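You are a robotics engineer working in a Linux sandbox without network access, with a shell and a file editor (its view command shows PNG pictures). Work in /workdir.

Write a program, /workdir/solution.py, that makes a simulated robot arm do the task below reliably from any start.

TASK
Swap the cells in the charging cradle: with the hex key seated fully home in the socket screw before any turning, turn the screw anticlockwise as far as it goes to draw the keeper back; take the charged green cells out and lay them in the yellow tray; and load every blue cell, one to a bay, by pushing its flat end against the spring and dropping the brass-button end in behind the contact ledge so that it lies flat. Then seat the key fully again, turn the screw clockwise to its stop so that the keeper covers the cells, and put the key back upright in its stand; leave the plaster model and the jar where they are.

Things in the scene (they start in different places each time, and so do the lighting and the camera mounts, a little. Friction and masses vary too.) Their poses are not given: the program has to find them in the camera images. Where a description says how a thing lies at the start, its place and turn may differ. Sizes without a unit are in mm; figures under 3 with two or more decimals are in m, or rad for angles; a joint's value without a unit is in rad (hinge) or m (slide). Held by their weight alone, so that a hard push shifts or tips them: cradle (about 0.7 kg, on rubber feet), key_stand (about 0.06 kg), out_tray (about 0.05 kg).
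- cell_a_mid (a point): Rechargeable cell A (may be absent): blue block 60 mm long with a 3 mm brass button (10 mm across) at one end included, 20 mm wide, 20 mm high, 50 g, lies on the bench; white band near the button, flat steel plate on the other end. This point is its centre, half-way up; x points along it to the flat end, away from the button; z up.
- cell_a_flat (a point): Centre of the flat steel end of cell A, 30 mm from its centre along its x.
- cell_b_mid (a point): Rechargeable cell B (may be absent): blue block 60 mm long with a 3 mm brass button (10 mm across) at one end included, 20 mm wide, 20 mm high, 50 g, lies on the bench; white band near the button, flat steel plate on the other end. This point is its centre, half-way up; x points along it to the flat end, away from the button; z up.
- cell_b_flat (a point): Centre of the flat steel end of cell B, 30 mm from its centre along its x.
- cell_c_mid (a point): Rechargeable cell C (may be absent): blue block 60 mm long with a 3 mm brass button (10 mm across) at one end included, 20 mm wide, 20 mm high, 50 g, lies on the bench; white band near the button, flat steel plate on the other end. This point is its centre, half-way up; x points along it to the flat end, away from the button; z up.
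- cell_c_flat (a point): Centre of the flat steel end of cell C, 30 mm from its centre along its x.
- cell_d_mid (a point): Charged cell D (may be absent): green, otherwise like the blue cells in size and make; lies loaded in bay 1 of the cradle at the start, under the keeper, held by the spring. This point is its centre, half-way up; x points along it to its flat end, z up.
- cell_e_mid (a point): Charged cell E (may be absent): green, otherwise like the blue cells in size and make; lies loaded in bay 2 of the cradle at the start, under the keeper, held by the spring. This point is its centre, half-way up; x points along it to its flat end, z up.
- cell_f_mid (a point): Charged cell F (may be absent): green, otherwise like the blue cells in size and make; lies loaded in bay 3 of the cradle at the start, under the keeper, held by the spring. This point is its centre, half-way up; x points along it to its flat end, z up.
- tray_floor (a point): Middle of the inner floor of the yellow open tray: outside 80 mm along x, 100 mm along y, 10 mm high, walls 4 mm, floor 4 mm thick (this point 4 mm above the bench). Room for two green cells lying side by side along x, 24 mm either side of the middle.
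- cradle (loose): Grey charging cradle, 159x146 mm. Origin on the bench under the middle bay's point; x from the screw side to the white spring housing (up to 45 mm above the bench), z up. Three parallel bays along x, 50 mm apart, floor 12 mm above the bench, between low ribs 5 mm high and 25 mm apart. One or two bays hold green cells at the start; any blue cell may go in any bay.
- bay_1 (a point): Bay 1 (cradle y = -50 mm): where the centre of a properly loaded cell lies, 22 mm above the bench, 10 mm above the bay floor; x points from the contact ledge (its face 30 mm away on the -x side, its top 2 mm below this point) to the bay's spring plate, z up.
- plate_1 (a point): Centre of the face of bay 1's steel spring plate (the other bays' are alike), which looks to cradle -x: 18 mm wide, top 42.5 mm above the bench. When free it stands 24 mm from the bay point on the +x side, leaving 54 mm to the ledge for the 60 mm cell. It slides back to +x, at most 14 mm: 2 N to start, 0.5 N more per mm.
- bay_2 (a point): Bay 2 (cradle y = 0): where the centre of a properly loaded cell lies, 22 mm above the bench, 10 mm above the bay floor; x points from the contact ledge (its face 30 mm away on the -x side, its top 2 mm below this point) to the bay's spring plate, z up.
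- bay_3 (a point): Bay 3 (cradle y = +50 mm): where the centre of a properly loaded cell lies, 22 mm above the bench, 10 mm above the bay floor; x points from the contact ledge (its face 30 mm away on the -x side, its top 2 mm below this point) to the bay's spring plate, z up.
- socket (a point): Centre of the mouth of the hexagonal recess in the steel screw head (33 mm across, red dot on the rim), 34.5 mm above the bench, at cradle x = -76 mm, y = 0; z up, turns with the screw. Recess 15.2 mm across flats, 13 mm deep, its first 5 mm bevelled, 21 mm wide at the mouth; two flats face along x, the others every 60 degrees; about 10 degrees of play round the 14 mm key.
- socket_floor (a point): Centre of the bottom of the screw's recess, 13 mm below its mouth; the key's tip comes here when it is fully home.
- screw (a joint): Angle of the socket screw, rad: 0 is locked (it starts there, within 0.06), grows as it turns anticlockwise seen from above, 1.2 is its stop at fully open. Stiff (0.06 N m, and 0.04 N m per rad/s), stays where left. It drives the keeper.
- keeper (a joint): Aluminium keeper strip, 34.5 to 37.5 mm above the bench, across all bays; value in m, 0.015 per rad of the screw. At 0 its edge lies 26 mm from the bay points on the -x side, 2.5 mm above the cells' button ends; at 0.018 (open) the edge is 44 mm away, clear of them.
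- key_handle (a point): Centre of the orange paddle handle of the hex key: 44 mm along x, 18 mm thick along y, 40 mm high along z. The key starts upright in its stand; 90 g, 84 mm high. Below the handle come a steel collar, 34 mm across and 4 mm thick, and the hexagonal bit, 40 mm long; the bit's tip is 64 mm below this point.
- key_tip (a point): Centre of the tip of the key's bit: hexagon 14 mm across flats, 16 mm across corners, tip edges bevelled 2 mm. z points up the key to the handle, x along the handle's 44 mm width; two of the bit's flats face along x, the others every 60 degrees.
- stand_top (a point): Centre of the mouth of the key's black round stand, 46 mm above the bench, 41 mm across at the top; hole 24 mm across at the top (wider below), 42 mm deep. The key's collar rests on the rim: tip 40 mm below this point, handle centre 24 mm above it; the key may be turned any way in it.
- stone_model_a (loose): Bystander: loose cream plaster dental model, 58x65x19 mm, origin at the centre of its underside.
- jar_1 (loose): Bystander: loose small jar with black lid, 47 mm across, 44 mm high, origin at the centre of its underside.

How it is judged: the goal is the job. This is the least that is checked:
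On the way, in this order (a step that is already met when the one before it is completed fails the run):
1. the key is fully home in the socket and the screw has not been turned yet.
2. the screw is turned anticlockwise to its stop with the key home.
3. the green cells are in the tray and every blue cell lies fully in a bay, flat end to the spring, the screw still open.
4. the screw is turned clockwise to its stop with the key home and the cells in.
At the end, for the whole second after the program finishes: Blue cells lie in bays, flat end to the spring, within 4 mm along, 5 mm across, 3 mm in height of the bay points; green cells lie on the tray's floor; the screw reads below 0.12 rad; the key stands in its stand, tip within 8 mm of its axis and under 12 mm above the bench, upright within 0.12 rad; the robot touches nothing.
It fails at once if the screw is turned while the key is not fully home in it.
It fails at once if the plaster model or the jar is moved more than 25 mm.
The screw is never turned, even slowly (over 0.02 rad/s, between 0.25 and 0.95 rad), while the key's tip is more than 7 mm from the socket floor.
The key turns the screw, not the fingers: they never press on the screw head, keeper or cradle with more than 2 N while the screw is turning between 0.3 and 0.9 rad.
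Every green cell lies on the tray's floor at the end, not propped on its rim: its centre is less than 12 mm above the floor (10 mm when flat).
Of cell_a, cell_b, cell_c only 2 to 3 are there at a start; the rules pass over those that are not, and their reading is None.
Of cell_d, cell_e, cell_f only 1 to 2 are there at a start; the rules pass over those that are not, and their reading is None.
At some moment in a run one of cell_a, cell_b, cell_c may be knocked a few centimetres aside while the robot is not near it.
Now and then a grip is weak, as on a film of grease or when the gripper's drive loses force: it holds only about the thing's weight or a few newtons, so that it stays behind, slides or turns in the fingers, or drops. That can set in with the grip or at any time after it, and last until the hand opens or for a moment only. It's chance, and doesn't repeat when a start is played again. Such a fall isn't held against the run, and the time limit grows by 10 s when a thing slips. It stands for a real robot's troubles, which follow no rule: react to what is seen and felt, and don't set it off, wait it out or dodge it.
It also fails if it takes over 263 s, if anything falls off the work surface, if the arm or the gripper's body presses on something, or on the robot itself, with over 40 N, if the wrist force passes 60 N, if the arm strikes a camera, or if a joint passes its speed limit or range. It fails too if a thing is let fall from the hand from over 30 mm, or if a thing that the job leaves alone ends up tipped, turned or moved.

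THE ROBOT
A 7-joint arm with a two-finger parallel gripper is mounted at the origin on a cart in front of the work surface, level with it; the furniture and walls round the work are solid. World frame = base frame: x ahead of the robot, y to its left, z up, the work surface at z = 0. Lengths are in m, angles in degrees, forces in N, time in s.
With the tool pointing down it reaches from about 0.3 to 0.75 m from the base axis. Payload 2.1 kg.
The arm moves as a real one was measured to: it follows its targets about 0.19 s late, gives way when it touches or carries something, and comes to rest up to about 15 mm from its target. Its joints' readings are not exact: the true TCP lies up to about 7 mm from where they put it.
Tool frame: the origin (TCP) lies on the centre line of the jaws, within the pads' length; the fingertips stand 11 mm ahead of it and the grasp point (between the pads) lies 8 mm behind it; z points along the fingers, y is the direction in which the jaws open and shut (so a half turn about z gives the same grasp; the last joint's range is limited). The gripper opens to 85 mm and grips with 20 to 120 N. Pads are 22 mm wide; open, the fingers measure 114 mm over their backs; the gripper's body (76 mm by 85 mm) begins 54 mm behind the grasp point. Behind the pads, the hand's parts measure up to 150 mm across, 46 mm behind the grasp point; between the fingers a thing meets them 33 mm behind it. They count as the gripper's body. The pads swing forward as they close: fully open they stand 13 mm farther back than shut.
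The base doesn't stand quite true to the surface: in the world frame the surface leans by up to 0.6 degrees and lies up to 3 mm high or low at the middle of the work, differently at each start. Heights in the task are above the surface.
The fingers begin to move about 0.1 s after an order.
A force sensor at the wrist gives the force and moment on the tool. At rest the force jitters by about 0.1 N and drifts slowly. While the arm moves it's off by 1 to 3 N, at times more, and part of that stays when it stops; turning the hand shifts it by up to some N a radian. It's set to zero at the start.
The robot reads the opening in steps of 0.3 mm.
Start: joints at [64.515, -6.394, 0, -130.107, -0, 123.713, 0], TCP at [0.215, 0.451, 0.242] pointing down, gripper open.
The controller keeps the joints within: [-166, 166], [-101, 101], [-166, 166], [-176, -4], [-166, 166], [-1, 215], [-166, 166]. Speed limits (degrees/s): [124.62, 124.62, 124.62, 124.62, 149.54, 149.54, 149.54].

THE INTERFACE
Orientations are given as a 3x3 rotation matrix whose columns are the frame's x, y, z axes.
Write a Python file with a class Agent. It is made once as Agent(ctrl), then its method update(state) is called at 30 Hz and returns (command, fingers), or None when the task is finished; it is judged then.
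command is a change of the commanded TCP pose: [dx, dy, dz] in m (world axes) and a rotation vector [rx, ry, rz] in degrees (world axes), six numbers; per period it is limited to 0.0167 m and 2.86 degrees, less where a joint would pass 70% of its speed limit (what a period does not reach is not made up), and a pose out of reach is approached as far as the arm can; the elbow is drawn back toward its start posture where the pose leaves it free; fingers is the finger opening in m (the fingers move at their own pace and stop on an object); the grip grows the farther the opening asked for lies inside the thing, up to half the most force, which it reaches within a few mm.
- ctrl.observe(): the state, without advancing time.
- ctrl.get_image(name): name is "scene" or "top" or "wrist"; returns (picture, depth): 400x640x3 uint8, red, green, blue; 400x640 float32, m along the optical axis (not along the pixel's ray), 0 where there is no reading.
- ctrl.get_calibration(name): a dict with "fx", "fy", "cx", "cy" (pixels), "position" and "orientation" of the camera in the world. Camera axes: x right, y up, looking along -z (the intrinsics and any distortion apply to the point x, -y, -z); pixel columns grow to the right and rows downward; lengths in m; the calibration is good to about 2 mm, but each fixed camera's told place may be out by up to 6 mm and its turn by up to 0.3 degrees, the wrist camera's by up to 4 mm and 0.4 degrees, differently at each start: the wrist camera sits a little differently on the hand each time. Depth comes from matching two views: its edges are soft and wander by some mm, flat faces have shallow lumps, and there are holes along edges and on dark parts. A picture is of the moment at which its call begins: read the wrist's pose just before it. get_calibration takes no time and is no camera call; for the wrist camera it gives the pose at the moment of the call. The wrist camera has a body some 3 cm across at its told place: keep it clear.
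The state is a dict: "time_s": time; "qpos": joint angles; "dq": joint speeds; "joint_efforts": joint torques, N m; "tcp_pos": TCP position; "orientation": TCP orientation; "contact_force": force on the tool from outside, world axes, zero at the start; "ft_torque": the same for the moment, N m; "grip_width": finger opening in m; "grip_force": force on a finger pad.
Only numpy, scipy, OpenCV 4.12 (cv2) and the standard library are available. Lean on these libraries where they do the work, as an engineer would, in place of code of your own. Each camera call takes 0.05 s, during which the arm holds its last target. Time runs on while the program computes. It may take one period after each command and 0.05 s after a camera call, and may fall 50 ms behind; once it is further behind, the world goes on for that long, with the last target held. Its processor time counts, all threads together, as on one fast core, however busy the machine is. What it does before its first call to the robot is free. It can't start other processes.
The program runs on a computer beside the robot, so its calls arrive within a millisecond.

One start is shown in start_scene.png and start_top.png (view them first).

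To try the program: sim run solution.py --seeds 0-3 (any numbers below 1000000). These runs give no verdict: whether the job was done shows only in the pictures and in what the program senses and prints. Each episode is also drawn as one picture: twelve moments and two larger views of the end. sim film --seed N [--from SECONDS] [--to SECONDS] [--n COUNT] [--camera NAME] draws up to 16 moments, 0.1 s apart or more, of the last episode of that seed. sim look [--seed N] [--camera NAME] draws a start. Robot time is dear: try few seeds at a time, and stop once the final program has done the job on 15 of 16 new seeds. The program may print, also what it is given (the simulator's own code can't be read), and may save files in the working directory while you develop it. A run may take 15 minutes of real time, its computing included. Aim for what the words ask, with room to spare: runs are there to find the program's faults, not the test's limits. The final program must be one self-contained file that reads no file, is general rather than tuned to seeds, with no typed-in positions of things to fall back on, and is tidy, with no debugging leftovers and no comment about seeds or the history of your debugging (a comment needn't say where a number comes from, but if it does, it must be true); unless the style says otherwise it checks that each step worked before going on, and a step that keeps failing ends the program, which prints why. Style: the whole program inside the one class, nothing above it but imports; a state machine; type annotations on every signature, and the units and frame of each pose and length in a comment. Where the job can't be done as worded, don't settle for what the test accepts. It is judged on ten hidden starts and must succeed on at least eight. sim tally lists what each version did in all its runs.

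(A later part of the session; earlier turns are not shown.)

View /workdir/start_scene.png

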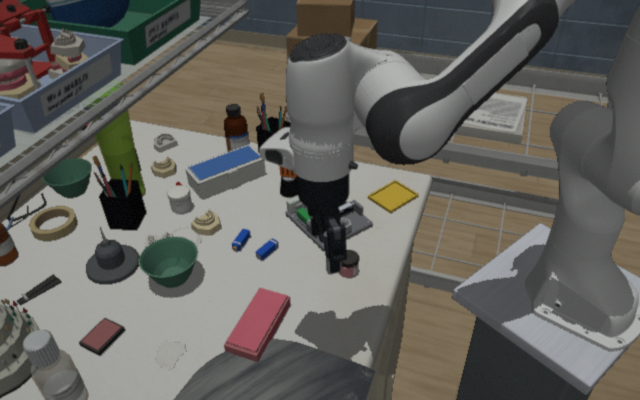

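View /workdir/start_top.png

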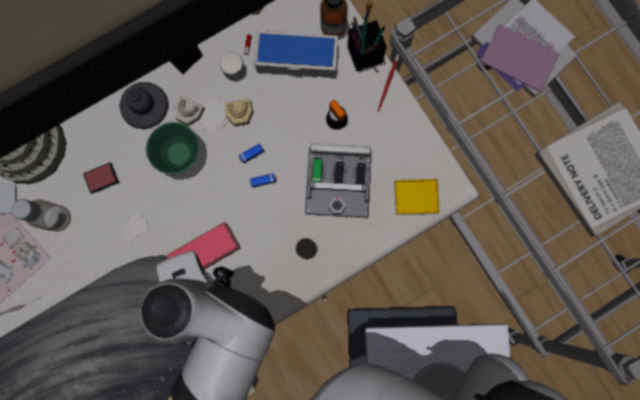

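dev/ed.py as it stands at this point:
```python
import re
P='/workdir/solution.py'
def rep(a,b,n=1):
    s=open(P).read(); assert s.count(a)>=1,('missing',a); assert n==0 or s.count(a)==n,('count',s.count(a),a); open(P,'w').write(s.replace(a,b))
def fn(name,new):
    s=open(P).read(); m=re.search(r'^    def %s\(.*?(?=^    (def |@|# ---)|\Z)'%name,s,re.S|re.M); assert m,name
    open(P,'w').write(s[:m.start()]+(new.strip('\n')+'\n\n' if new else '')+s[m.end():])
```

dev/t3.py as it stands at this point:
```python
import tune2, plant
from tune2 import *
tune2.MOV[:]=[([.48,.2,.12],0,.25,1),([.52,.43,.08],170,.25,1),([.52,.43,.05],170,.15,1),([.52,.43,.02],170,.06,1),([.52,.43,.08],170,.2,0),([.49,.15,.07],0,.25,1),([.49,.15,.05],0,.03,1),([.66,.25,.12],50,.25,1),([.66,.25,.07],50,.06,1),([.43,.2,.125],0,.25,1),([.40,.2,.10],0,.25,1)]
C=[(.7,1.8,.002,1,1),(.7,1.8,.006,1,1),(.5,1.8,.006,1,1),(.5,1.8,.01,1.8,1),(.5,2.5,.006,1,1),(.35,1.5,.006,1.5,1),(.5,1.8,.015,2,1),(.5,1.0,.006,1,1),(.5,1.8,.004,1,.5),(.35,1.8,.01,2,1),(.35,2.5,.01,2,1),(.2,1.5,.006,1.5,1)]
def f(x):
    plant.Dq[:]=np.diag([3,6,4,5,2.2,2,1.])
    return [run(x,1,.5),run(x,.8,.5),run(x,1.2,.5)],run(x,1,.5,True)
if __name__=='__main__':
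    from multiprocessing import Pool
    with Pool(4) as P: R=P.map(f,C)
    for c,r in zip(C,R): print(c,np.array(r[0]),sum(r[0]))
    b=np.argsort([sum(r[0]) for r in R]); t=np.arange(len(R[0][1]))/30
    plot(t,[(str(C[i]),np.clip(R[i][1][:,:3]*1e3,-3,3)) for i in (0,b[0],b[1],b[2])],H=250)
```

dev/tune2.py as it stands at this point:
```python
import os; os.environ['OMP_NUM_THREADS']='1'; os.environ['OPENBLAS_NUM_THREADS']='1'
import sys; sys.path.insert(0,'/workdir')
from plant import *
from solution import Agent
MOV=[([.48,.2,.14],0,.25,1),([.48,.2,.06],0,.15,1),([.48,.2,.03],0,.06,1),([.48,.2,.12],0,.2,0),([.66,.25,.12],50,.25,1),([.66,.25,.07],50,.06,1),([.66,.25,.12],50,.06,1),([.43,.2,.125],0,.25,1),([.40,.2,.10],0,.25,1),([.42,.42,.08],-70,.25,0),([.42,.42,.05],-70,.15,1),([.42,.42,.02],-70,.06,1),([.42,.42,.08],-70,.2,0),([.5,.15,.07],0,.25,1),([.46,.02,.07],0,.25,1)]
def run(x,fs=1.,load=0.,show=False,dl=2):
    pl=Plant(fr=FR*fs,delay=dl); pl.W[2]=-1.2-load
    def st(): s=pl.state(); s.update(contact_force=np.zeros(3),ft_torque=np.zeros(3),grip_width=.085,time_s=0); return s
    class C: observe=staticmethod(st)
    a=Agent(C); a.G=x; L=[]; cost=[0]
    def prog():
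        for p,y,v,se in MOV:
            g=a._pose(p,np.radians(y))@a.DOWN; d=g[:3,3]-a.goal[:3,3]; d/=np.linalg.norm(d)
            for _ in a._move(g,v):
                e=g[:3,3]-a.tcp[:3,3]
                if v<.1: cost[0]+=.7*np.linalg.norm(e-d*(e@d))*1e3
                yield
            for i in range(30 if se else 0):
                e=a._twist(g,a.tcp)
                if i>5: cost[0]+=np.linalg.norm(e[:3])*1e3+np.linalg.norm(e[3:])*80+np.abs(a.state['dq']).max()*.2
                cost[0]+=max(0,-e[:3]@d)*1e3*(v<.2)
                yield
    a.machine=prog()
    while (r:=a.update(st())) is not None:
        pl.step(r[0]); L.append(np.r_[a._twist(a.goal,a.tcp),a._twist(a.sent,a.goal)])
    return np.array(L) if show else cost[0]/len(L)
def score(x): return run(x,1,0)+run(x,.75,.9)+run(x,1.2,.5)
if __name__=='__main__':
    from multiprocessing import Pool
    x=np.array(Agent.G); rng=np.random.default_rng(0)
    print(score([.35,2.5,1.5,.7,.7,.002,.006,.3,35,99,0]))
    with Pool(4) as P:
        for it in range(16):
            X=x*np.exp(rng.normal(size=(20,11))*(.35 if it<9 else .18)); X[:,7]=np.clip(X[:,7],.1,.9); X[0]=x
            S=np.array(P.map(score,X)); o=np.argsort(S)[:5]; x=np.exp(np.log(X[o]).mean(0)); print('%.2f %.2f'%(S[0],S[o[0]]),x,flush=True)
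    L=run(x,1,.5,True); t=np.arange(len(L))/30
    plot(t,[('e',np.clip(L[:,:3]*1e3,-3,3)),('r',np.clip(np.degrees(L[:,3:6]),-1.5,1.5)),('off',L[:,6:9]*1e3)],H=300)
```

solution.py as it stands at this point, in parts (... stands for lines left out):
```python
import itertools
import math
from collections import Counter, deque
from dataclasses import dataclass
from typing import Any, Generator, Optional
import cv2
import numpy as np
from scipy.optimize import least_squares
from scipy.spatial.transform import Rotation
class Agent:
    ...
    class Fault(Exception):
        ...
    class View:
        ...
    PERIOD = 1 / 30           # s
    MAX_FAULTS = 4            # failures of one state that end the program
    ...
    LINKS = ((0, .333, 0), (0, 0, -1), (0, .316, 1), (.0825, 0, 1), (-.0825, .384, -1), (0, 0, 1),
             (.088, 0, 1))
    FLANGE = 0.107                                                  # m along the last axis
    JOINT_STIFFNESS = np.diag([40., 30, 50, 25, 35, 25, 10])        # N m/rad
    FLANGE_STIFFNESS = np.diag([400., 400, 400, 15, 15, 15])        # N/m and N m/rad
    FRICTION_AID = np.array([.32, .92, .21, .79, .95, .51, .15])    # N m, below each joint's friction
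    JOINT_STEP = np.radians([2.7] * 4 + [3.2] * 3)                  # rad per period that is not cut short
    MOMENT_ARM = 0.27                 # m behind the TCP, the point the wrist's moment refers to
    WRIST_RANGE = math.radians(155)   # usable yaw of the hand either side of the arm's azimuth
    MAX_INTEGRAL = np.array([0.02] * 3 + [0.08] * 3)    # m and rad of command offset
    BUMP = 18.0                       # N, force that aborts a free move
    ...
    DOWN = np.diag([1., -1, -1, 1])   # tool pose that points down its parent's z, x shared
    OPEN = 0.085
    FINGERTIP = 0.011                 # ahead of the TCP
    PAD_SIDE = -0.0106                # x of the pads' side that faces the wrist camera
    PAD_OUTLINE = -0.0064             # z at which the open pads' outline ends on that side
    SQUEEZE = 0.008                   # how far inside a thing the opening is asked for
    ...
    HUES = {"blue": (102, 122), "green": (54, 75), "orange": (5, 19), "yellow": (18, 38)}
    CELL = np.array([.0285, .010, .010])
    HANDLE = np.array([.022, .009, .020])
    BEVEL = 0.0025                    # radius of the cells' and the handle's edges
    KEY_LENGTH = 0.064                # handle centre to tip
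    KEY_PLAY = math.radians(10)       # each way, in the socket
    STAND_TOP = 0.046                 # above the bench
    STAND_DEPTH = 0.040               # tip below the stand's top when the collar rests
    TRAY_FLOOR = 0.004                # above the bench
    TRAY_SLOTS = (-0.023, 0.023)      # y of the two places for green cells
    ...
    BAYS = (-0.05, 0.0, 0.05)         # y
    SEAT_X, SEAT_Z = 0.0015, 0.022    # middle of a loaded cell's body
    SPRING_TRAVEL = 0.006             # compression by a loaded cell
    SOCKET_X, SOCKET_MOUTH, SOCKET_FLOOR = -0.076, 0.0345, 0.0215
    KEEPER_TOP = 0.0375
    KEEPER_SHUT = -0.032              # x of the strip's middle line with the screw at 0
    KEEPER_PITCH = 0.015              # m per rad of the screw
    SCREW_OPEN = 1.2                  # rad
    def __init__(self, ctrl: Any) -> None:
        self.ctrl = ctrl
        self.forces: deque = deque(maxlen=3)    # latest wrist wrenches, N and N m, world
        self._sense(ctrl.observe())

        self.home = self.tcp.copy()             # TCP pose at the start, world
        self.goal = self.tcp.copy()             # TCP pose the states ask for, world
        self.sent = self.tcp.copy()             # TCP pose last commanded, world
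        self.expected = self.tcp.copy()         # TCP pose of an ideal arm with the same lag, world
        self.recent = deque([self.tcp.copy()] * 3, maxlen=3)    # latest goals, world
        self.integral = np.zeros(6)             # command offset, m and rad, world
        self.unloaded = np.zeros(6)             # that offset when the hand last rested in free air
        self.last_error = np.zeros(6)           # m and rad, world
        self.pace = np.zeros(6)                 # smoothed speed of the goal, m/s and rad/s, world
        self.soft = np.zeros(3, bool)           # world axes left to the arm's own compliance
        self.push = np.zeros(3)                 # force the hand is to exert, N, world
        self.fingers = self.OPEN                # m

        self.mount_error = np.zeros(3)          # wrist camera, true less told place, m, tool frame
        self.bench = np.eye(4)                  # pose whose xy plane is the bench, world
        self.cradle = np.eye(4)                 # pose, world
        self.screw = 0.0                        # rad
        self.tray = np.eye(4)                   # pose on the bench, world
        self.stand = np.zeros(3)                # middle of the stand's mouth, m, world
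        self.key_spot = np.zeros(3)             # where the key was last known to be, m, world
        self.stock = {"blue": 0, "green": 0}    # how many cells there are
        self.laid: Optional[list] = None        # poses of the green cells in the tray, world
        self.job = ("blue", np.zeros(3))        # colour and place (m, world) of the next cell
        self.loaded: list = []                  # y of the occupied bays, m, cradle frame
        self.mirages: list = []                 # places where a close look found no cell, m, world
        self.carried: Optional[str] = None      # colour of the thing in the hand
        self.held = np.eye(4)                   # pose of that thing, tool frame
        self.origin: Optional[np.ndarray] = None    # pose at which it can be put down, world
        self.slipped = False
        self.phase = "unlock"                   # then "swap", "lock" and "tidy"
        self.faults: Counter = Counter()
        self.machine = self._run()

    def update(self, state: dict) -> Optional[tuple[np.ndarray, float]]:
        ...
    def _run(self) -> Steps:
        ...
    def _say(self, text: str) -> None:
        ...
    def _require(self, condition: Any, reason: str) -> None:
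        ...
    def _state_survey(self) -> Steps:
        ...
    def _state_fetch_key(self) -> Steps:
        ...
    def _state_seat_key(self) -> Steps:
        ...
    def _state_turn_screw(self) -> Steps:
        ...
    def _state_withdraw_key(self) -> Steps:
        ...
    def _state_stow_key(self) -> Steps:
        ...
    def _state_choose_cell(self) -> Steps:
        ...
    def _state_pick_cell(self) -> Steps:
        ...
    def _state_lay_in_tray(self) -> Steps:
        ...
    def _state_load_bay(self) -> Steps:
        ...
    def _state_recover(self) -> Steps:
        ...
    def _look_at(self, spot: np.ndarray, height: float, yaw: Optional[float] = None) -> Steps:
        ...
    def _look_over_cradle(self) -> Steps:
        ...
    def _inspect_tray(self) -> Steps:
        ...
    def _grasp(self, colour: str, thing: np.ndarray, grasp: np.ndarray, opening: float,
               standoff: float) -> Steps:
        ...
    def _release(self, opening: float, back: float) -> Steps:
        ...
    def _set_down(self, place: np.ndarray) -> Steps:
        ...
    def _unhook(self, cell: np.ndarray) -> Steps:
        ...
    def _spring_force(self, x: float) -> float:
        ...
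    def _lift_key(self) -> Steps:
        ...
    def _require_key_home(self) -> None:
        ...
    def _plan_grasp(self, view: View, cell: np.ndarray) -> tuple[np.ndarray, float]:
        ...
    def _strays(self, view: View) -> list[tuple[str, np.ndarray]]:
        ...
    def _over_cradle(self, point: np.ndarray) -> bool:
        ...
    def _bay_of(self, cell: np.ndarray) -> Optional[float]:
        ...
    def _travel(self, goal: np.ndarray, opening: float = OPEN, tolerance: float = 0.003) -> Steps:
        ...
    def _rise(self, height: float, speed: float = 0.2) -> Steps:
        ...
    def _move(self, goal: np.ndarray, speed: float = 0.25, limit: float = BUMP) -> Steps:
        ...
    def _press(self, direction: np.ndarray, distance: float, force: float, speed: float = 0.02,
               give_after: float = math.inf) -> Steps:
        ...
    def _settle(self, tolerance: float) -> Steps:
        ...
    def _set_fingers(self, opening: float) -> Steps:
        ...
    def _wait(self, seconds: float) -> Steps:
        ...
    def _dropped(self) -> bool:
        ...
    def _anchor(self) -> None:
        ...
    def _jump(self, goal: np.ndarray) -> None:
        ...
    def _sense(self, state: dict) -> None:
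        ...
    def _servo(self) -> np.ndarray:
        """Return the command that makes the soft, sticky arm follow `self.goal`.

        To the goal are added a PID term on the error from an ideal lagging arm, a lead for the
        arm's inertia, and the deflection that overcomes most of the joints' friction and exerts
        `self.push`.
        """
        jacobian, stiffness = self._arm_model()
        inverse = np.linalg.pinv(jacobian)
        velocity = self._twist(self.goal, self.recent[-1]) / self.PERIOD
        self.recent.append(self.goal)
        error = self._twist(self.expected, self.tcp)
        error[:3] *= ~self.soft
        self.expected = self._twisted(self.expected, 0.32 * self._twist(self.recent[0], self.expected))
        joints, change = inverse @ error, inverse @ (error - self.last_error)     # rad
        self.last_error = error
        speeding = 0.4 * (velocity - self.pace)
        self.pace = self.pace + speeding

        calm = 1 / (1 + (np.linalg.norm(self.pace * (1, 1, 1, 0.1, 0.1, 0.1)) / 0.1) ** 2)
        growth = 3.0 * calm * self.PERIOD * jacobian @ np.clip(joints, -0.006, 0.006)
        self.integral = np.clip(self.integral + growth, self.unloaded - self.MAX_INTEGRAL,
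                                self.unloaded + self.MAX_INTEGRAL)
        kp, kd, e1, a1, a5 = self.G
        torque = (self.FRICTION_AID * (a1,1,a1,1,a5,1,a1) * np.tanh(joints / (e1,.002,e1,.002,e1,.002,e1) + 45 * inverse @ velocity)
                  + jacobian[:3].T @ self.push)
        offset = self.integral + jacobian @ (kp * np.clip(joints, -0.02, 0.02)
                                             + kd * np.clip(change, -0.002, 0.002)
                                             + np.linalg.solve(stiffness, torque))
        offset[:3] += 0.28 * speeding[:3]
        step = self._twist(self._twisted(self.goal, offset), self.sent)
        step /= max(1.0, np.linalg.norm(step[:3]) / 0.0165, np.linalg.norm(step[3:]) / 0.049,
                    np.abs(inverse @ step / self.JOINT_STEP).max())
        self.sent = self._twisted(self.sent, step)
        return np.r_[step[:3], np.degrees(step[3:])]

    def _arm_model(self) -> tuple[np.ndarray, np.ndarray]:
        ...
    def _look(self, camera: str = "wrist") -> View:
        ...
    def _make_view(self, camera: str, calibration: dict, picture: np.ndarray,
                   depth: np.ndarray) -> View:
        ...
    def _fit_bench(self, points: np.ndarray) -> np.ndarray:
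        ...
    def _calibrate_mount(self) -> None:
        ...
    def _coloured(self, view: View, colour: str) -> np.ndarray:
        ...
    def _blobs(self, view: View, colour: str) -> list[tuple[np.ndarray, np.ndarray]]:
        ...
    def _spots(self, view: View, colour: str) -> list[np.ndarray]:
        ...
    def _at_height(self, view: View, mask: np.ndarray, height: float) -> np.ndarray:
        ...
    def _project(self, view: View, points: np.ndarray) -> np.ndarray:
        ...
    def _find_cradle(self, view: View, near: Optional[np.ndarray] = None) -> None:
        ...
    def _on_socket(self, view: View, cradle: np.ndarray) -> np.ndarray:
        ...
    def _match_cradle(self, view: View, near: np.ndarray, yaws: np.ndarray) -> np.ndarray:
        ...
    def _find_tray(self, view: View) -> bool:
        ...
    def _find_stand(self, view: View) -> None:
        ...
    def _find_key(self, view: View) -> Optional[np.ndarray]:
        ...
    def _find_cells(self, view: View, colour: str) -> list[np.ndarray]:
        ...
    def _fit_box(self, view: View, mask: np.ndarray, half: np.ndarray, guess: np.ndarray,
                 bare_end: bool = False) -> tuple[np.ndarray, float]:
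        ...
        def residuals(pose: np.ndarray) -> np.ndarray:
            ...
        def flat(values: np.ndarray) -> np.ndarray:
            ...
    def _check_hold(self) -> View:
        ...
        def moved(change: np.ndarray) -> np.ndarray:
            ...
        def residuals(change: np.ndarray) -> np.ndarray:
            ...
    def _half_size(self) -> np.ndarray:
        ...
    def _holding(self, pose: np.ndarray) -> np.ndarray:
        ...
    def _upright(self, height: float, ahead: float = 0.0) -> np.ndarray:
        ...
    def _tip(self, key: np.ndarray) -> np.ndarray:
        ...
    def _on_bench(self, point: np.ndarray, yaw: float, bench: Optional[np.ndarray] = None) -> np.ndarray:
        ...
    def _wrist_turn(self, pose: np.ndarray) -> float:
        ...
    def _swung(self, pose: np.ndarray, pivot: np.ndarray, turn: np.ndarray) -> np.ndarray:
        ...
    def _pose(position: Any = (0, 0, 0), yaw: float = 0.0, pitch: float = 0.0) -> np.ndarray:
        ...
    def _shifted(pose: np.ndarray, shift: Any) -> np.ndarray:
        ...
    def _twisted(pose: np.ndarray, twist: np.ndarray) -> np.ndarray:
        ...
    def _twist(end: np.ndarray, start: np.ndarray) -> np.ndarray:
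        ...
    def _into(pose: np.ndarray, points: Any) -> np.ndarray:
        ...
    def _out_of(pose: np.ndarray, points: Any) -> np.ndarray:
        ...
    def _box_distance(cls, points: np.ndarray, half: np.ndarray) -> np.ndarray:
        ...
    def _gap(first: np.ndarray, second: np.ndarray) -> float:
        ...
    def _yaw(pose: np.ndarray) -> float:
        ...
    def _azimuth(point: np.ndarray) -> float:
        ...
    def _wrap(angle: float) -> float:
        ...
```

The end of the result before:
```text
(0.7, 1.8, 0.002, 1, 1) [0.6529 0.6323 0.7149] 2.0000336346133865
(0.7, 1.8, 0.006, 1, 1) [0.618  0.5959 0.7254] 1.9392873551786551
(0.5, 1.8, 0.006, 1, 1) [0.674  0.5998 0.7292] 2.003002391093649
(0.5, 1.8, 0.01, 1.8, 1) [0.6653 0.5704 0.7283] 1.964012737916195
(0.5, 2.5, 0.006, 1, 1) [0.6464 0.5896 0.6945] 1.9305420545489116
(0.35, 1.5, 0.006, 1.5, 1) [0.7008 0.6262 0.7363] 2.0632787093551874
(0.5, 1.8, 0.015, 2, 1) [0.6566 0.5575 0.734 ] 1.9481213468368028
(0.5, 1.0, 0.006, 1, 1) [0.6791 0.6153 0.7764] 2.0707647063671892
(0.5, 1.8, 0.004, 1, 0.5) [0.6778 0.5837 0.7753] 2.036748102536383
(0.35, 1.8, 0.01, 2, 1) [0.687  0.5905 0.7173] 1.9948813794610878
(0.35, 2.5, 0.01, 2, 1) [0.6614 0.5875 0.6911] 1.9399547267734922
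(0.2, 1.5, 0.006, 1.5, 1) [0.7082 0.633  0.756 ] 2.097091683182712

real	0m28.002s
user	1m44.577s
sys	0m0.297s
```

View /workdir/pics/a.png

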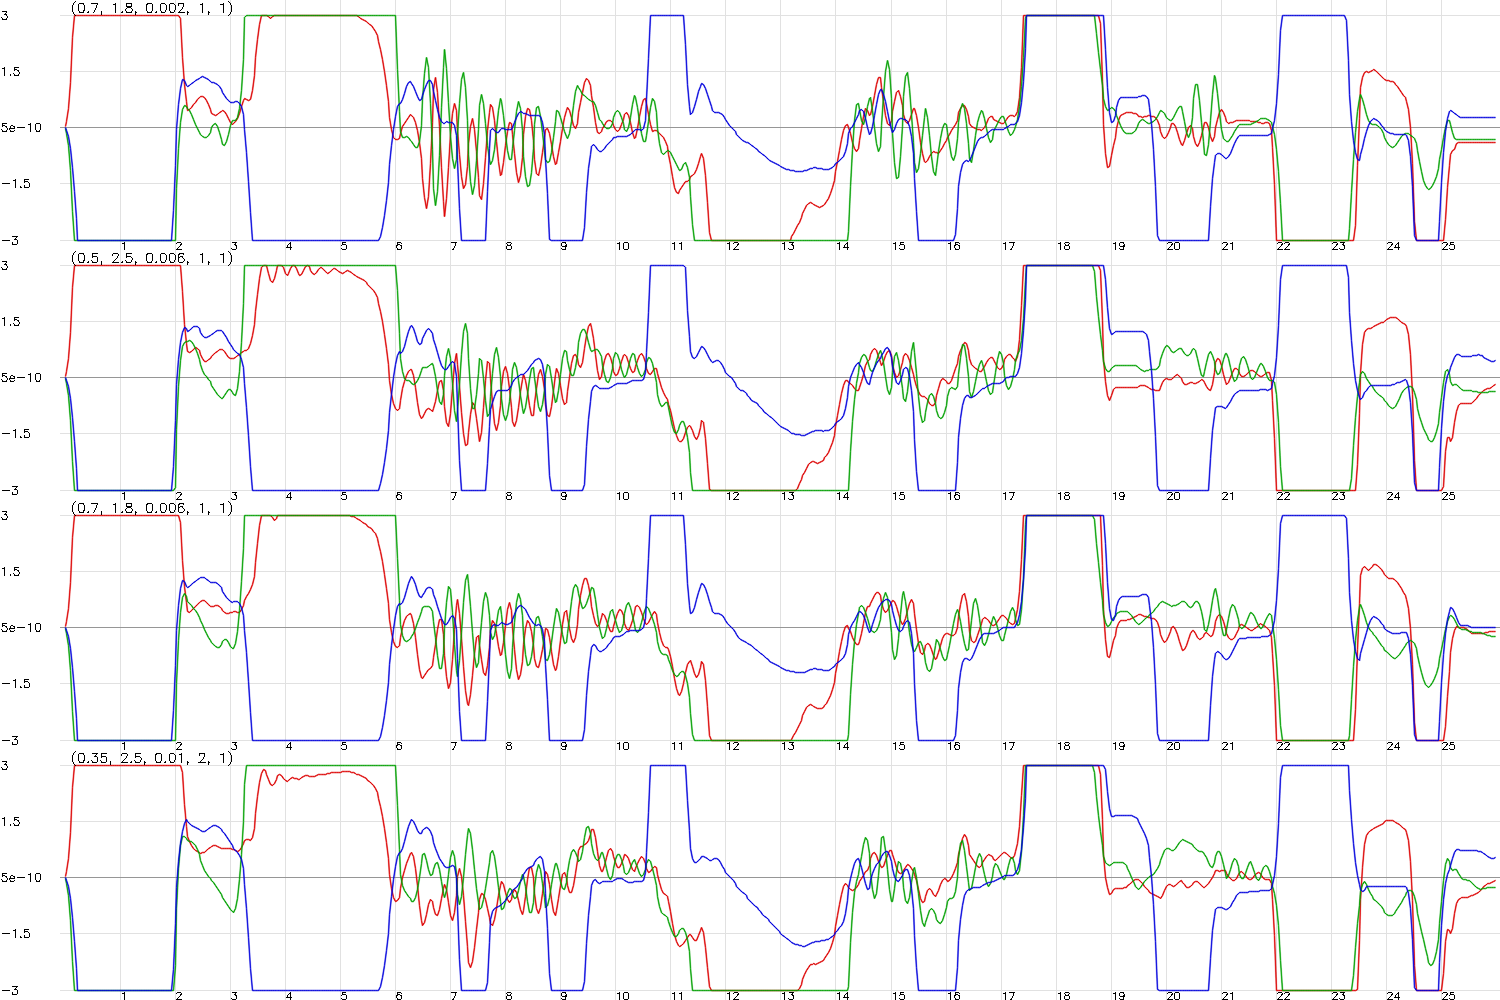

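```bash
cd /workdir/dev; cat > e7.py <<'E'
from ed import *
rep('''        kp, kd, e1, a1, a5 = self.G
        torque = (self.FRICTION_AID * (a1,1,a1,1,a5,1,a1) * np.tanh(joints / (e1,.002,e1,.002,e1,.002,e1) + 45 * inverse @ velocity)''','''        kp, kd, e1, a1, vs, fl = self.G
        self.sliding += fl * (np.abs(self.state["dq"]) - self.sliding)
        stuck = 1 / (1 + (self.sliding / vs) ** 2)
        torque = (self.FRICTION_AID * (a1,1,a1,1,1,1,a1) * np.tanh(stuck * joints / e1 + 45 * inverse @ velocity)''')
rep('''        self.soft = np.zeros(3, bool) ''','''        self.sliding = np.zeros(7)              # smoothed joint speeds, degrees/s
        self.soft = np.zeros(3, bool) ''')
E
python3 e7.py; python3 - <<'E'
s=open('t3.py').read()
import re
s=re.sub(r'C=\[.*\]\n','C=[(.7,1.8,.002,1,999,.3)]+[(kp,kd,.002,a,vs,fl) for kp,kd in ((.6,1.8),(.4,1.2)) for a in (1,1.7) for vs in (.8,2) for fl in (.2,.6)]\n',s)
s=s.replace("plant.Dq[:]=","plant.Dq[:]=").replace("    return [run","    np.random.seed(0)\n    return [run")
open('t3.py','w').write(s)
s=open('tune2.py').read()
s=s.replace("s=pl.state(); s.update","s=pl.state(); s['dq']=s['dq']+np.random.randn(7)*.2; s.update")
open('tune2.py','w').write(s)
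E
time python3 t3.py
```

View /workdir/pics/a.png

```text
(0.7, 1.8, 0.002, 1, 999, 0.3) [0.6595 0.6374 0.7183] 2.0151761847681087
(0.6, 1.8, 0.002, 1, 0.8, 0.2) [0.7224 0.6037 0.9007] 2.226790549508109
(0.6, 1.8, 0.002, 1, 0.8, 0.6) [0.6713 0.6115 0.807 ] 2.089763158409293
(0.6, 1.8, 0.002, 1, 2, 0.2) [0.6998 0.6556 0.7864] 2.1417608814727496
(0.6, 1.8, 0.002, 1, 2, 0.6) [0.6567 0.6329 0.7378] 2.027431315726524
(0.6, 1.8, 0.002, 1.7, 0.8, 0.2) [0.7243 0.6134 0.8932] 2.230825643810409
(0.6, 1.8, 0.002, 1.7, 0.8, 0.6) [0.6834 0.625  0.7992] 2.107519862260856
(0.6, 1.8, 0.002, 1.7, 2, 0.2) [0.7075 0.6694 0.7792] 2.1560835095579653
(0.6, 1.8, 0.002, 1.7, 2, 0.6) [0.6726 0.6415 0.7395] 2.053512292224386
(0.4, 1.2, 0.002, 1, 0.8, 0.2) [0.7839 0.6579 1.0105] 2.452290578468377
(0.4, 1.2, 0.002, 1, 0.8, 0.6) [0.7147 0.6159 0.9152] 2.2457997904756226
(0.4, 1.2, 0.002, 1, 2, 0.2) [0.7439 0.6753 0.8361] 2.255308674859079
(0.4, 1.2, 0.002, 1, 2, 0.6) [0.6723 0.6004 0.8004] 2.0730558212453607
(0.4, 1.2, 0.002, 1.7, 0.8, 0.2) [0.7831 0.6647 1.0089] 2.456639277784999
(0.4, 1.2, 0.002, 1.7, 0.8, 0.6) [0.7124 0.6272 0.894 ] 2.2335923227255345
(0.4, 1.2, 0.002, 1.7, 2, 0.2) [0.7462 0.6914 0.8356] 2.273079758547134
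(0.4, 1.2, 0.002, 1.7, 2, 0.6) [0.6759 0.6248 0.793 ] 2.0938005117826464

real	0m44.382s
user	2m29.002s
sys	0m0.179s
```

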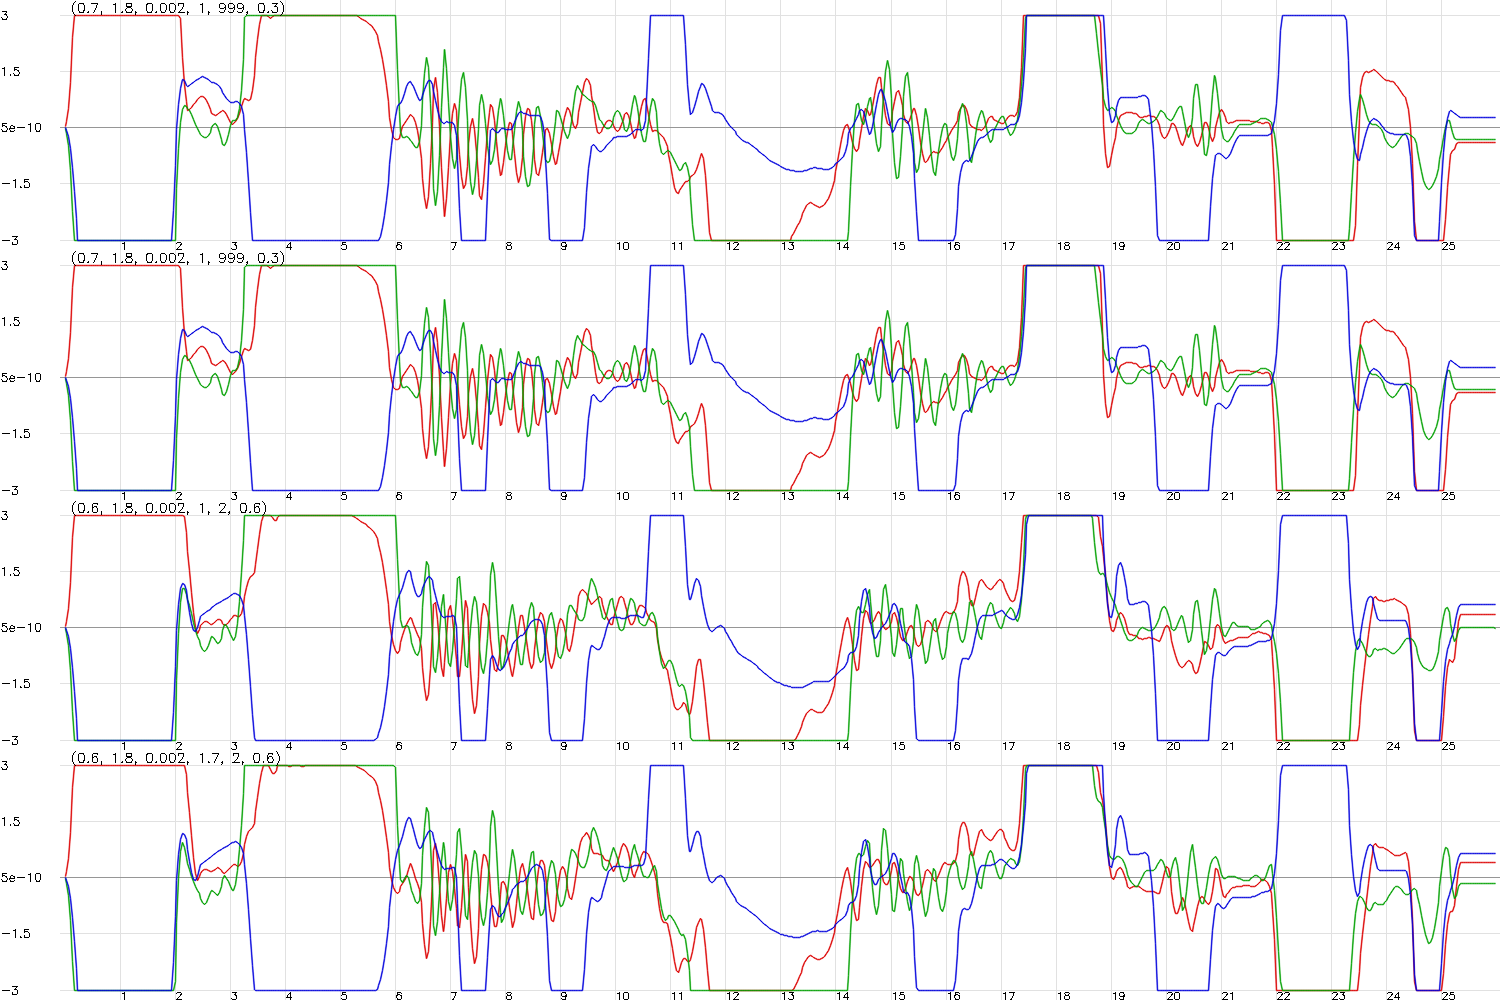

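```bash
cd /workdir/dev; cat > t4.py <<'E'
from t3 import *
from scipy.ndimage import uniform_filter1d
def g(x):
    plant.Dq[:]=np.diag([3,6,4,5,2.2,2,1.]); np.random.seed(0)
    L=run(x,1,.5,True); e=L[:,:2]*1e3; hp=e-uniform_filter1d(e,11,axis=0); t=np.arange(len(L))/30
    m=((t>6.4)&(t<10.6))|((t>14.4)&(t<17))
    return run(x,1,.5),hp[m].std(),e[m].std(),L
C=[(kp,kd,e1,1,vs,.5) for kp in(0,.3,.6) for kd in (0,.8,1.8) for e1,vs in((.002,.6),(.005,999),(.005,1.5),(.012,999))]
if __name__=='__main__':
    from multiprocessing import Pool
    with Pool(4) as P: R=P.map(g,C)
    for c,r in zip(C,R): print(c,np.array(r[:3]))
    b=np.argsort([r[0]+r[1] for r in R]); t=np.arange(len(R[0][3]))/30
    plot(t,[(str(C[i]),np.clip(R[i][3][:,:3]*1e3,-3,3)) for i in b[:4]],H=250)
E
python3 t4.py
```

View /workdir/pics/a.png

```text
(0, 0, 0.002, 1, 0.6, 0.5) [1.0816 0.3633 0.8864]
(0, 0, 0.005, 1, 999, 0.5) [1.0364 0.3882 0.9917]
(0, 0, 0.005, 1, 1.5, 0.5) [1.1513 0.3132 1.0192]
(0, 0, 0.012, 1, 999, 0.5) [1.2534 0.2884 1.2374]
(0, 0.8, 0.002, 1, 0.6, 0.5) [1.0887 0.3546 0.7659]
(0, 0.8, 0.005, 1, 999, 0.5) [0.9355 0.3873 0.8963]
(0, 0.8, 0.005, 1, 1.5, 0.5) [1.1213 0.3183 0.9208]
(0, 0.8, 0.012, 1, 999, 0.5) [1.1695 0.2398 1.1696]
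(0, 1.8, 0.002, 1, 0.6, 0.5) [1.1018 0.3678 0.6776]
(0, 1.8, 0.005, 1, 999, 0.5) [0.8618 0.386  0.8105]
(0, 1.8, 0.005, 1, 1.5, 0.5) [1.1106 0.316  0.835 ]
(0, 1.8, 0.012, 1, 999, 0.5) [1.1155 0.2408 1.1576]
(0.3, 0, 0.002, 1, 0.6, 0.5) [0.783  0.4283 0.8103]
(0.3, 0, 0.005, 1, 999, 0.5) [0.9555 0.4595 0.9829]
(0.3, 0, 0.005, 1, 1.5, 0.5) [0.8835 0.3732 0.9188]
(0.3, 0, 0.012, 1, 999, 0.5) [1.0555 0.3574 1.1208]
(0.3, 0.8, 0.002, 1, 0.6, 0.5) [0.7633 0.4144 0.7012]
(0.3, 0.8, 0.005, 1, 999, 0.5) [0.8865 0.4455 0.8942]
(0.3, 0.8, 0.005, 1, 1.5, 0.5) [0.8698 0.3627 0.8273]
(0.3, 0.8, 0.012, 1, 999, 0.5) [0.9785 0.2991 0.991 ]
(0.3, 1.8, 0.002, 1, 0.6, 0.5) [0.8458 0.4546 0.6595]
(0.3, 1.8, 0.005, 1, 999, 0.5) [0.8009 0.4286 0.7901]
(0.3, 1.8, 0.005, 1, 1.5, 0.5) [0.8728 0.4007 0.7629]
(0.3, 1.8, 0.012, 1, 999, 0.5) [0.9429 0.3032 0.9408]
(0.6, 0, 0.002, 1, 0.6, 0.5) [0.6783 0.4762 0.8076]
(0.6, 0, 0.005, 1, 999, 0.5) [0.8741 0.5583 1.0118]
(0.6, 0, 0.005, 1, 1.5, 0.5) [0.7438 0.4683 0.9279]
(0.6, 0, 0.012, 1, 999, 0.5) [0.9755 0.4289 1.0947]
(0.6, 0.8, 0.002, 1, 0.6, 0.5) [0.6719 0.477  0.7204]
(0.6, 0.8, 0.005, 1, 999, 0.5) [0.8577 0.5204 0.8849]
(0.6, 0.8, 0.005, 1, 1.5, 0.5) [0.7399 0.4548 0.8262]
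(0.6, 0.8, 0.012, 1, 999, 0.5) [0.8994 0.3668 0.9589]
(0.6, 1.8, 0.002, 1, 0.6, 0.5) [0.6848 0.5002 0.6759]
(0.6, 1.8, 0.005, 1, 999, 0.5) [0.7964 0.5088 0.811 ]
(0.6, 1.8, 0.005, 1, 1.5, 0.5) [0.7304 0.4672 0.7578]
(0.6, 1.8, 0.012, 1, 999, 0.5) [0.841  0.3529 0.8852]
```

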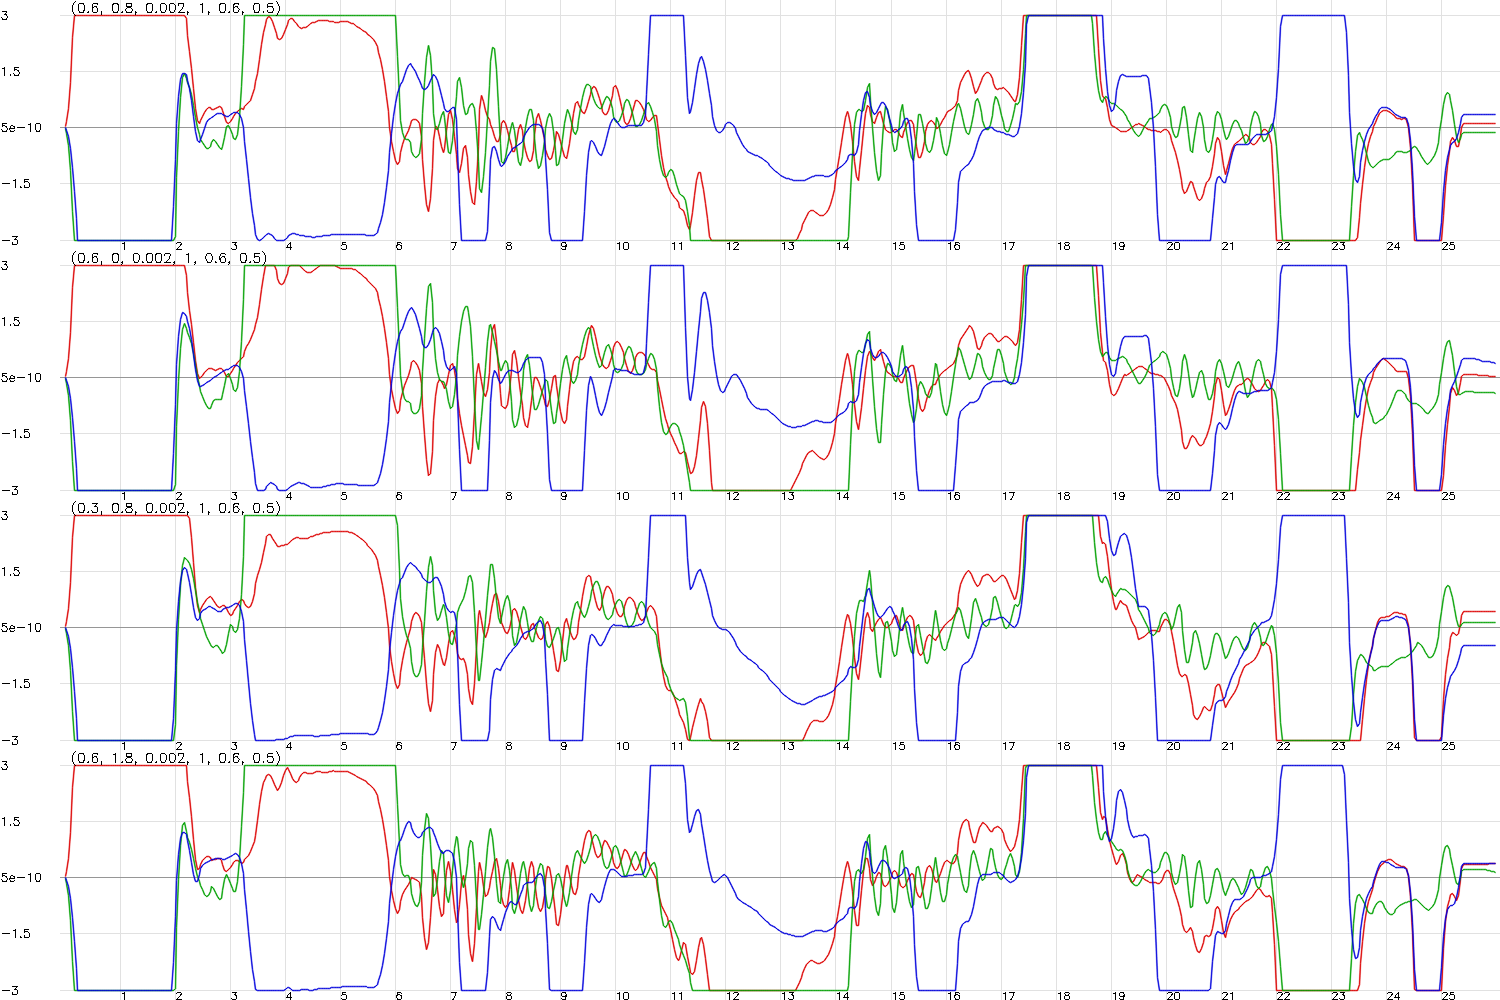

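```bash
cd /workdir/dev; cat > e8.py <<'E'
from ed import *
rep('''        kp, kd, e1, a1, vs, fl = self.G
        self.sliding += fl * (np.abs(self.state["dq"]) - self.sliding)
        stuck = 1 / (1 + (self.sliding / vs) ** 2)
        torque = (self.FRICTION_AID * (a1,1,a1,1,1,1,a1) * np.tanh(stuck * joints / e1 + 45 * inverse @ velocity)''','''        kp, kd, e1, e2, e5, e6 = self.G
        torque = (self.FRICTION_AID * np.tanh(joints / (e1,e2,e1,e2,e5,e6,.006) + 45 * inverse @ velocity)''')
rep('''        self.sliding = np.zeros(7)              # smoothed joint speeds, degrees/s
''','')
E
python3 e8.py; sed -i 's/^C=.*/C=[(kp,1.8,e1,e2,e5,e6) for kp in(.3,.6) for e1 in (.003,.008) for e2 in (.002,.004) for e5,e6 in((.008,.004),(.02,.004),(.02,.012),(.06,.012))]/' t4.py; python3 t4.py
```

View /workdir/pics/a.png

```text
(0.3, 1.8, 0.003, 0.002, 0.008, 0.004) [0.7421 0.4033 0.6923]
(0.3, 1.8, 0.003, 0.002, 0.02, 0.004) [0.7374 0.2784 0.6823]
(0.3, 1.8, 0.003, 0.002, 0.02, 0.012) [0.8421 0.2758 0.8047]
(0.3, 1.8, 0.003, 0.002, 0.06, 0.012) [0.8558 0.1898 0.8202]
(0.3, 1.8, 0.003, 0.004, 0.008, 0.004) [0.7776 0.3882 0.7585]
(0.3, 1.8, 0.003, 0.004, 0.02, 0.004) [0.7782 0.2821 0.7529]
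(0.3, 1.8, 0.003, 0.004, 0.02, 0.012) [0.8634 0.2775 0.8372]
(0.3, 1.8, 0.003, 0.004, 0.06, 0.012) [0.8753 0.189  0.8508]
(0.3, 1.8, 0.008, 0.002, 0.008, 0.004) [0.7382 0.3813 0.6831]
(0.3, 1.8, 0.008, 0.002, 0.02, 0.004) [0.7329 0.2384 0.6765]
(0.3, 1.8, 0.008, 0.002, 0.02, 0.012) [0.8431 0.2357 0.8084]
(0.3, 1.8, 0.008, 0.002, 0.06, 0.012) [0.8634 0.1741 0.8324]
(0.3, 1.8, 0.008, 0.004, 0.008, 0.004) [0.7766 0.3754 0.75  ]
(0.3, 1.8, 0.008, 0.004, 0.02, 0.004) [0.7735 0.2433 0.7431]
(0.3, 1.8, 0.008, 0.004, 0.02, 0.012) [0.8643 0.239  0.839 ]
(0.3, 1.8, 0.008, 0.004, 0.06, 0.012) [0.884  0.1739 0.8607]
(0.6, 1.8, 0.003, 0.002, 0.008, 0.004) [0.6983 0.4323 0.6773]
(0.6, 1.8, 0.003, 0.002, 0.02, 0.004) [0.6867 0.3377 0.6596]
(0.6, 1.8, 0.003, 0.002, 0.02, 0.012) [0.7682 0.3389 0.753 ]
(0.6, 1.8, 0.003, 0.002, 0.06, 0.012) [0.765  0.2492 0.7529]
(0.6, 1.8, 0.003, 0.004, 0.008, 0.004) [0.7541 0.4227 0.7352]
(0.6, 1.8, 0.003, 0.004, 0.02, 0.004) [0.7508 0.3397 0.7332]
(0.6, 1.8, 0.003, 0.004, 0.02, 0.012) [0.8041 0.34   0.7841]
(0.6, 1.8, 0.003, 0.004, 0.06, 0.012) [0.7985 0.2524 0.7785]
(0.6, 1.8, 0.008, 0.002, 0.008, 0.004) [0.6743 0.373  0.6452]
(0.6, 1.8, 0.008, 0.002, 0.02, 0.004) [0.6795 0.3026 0.648 ]
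(0.6, 1.8, 0.008, 0.002, 0.02, 0.012) [0.7619 0.3045 0.7424]
(0.6, 1.8, 0.008, 0.002, 0.06, 0.012) [0.7651 0.2181 0.7538]
(0.6, 1.8, 0.008, 0.004, 0.008, 0.004) [0.7462 0.3941 0.7224]
(0.6, 1.8, 0.008, 0.004, 0.02, 0.004) [0.7436 0.3081 0.7224]
(0.6, 1.8, 0.008, 0.004, 0.02, 0.012) [0.7986 0.3078 0.7765]
(0.6, 1.8, 0.008, 0.004, 0.06, 0.012) [0.7972 0.2222 0.7766]
```

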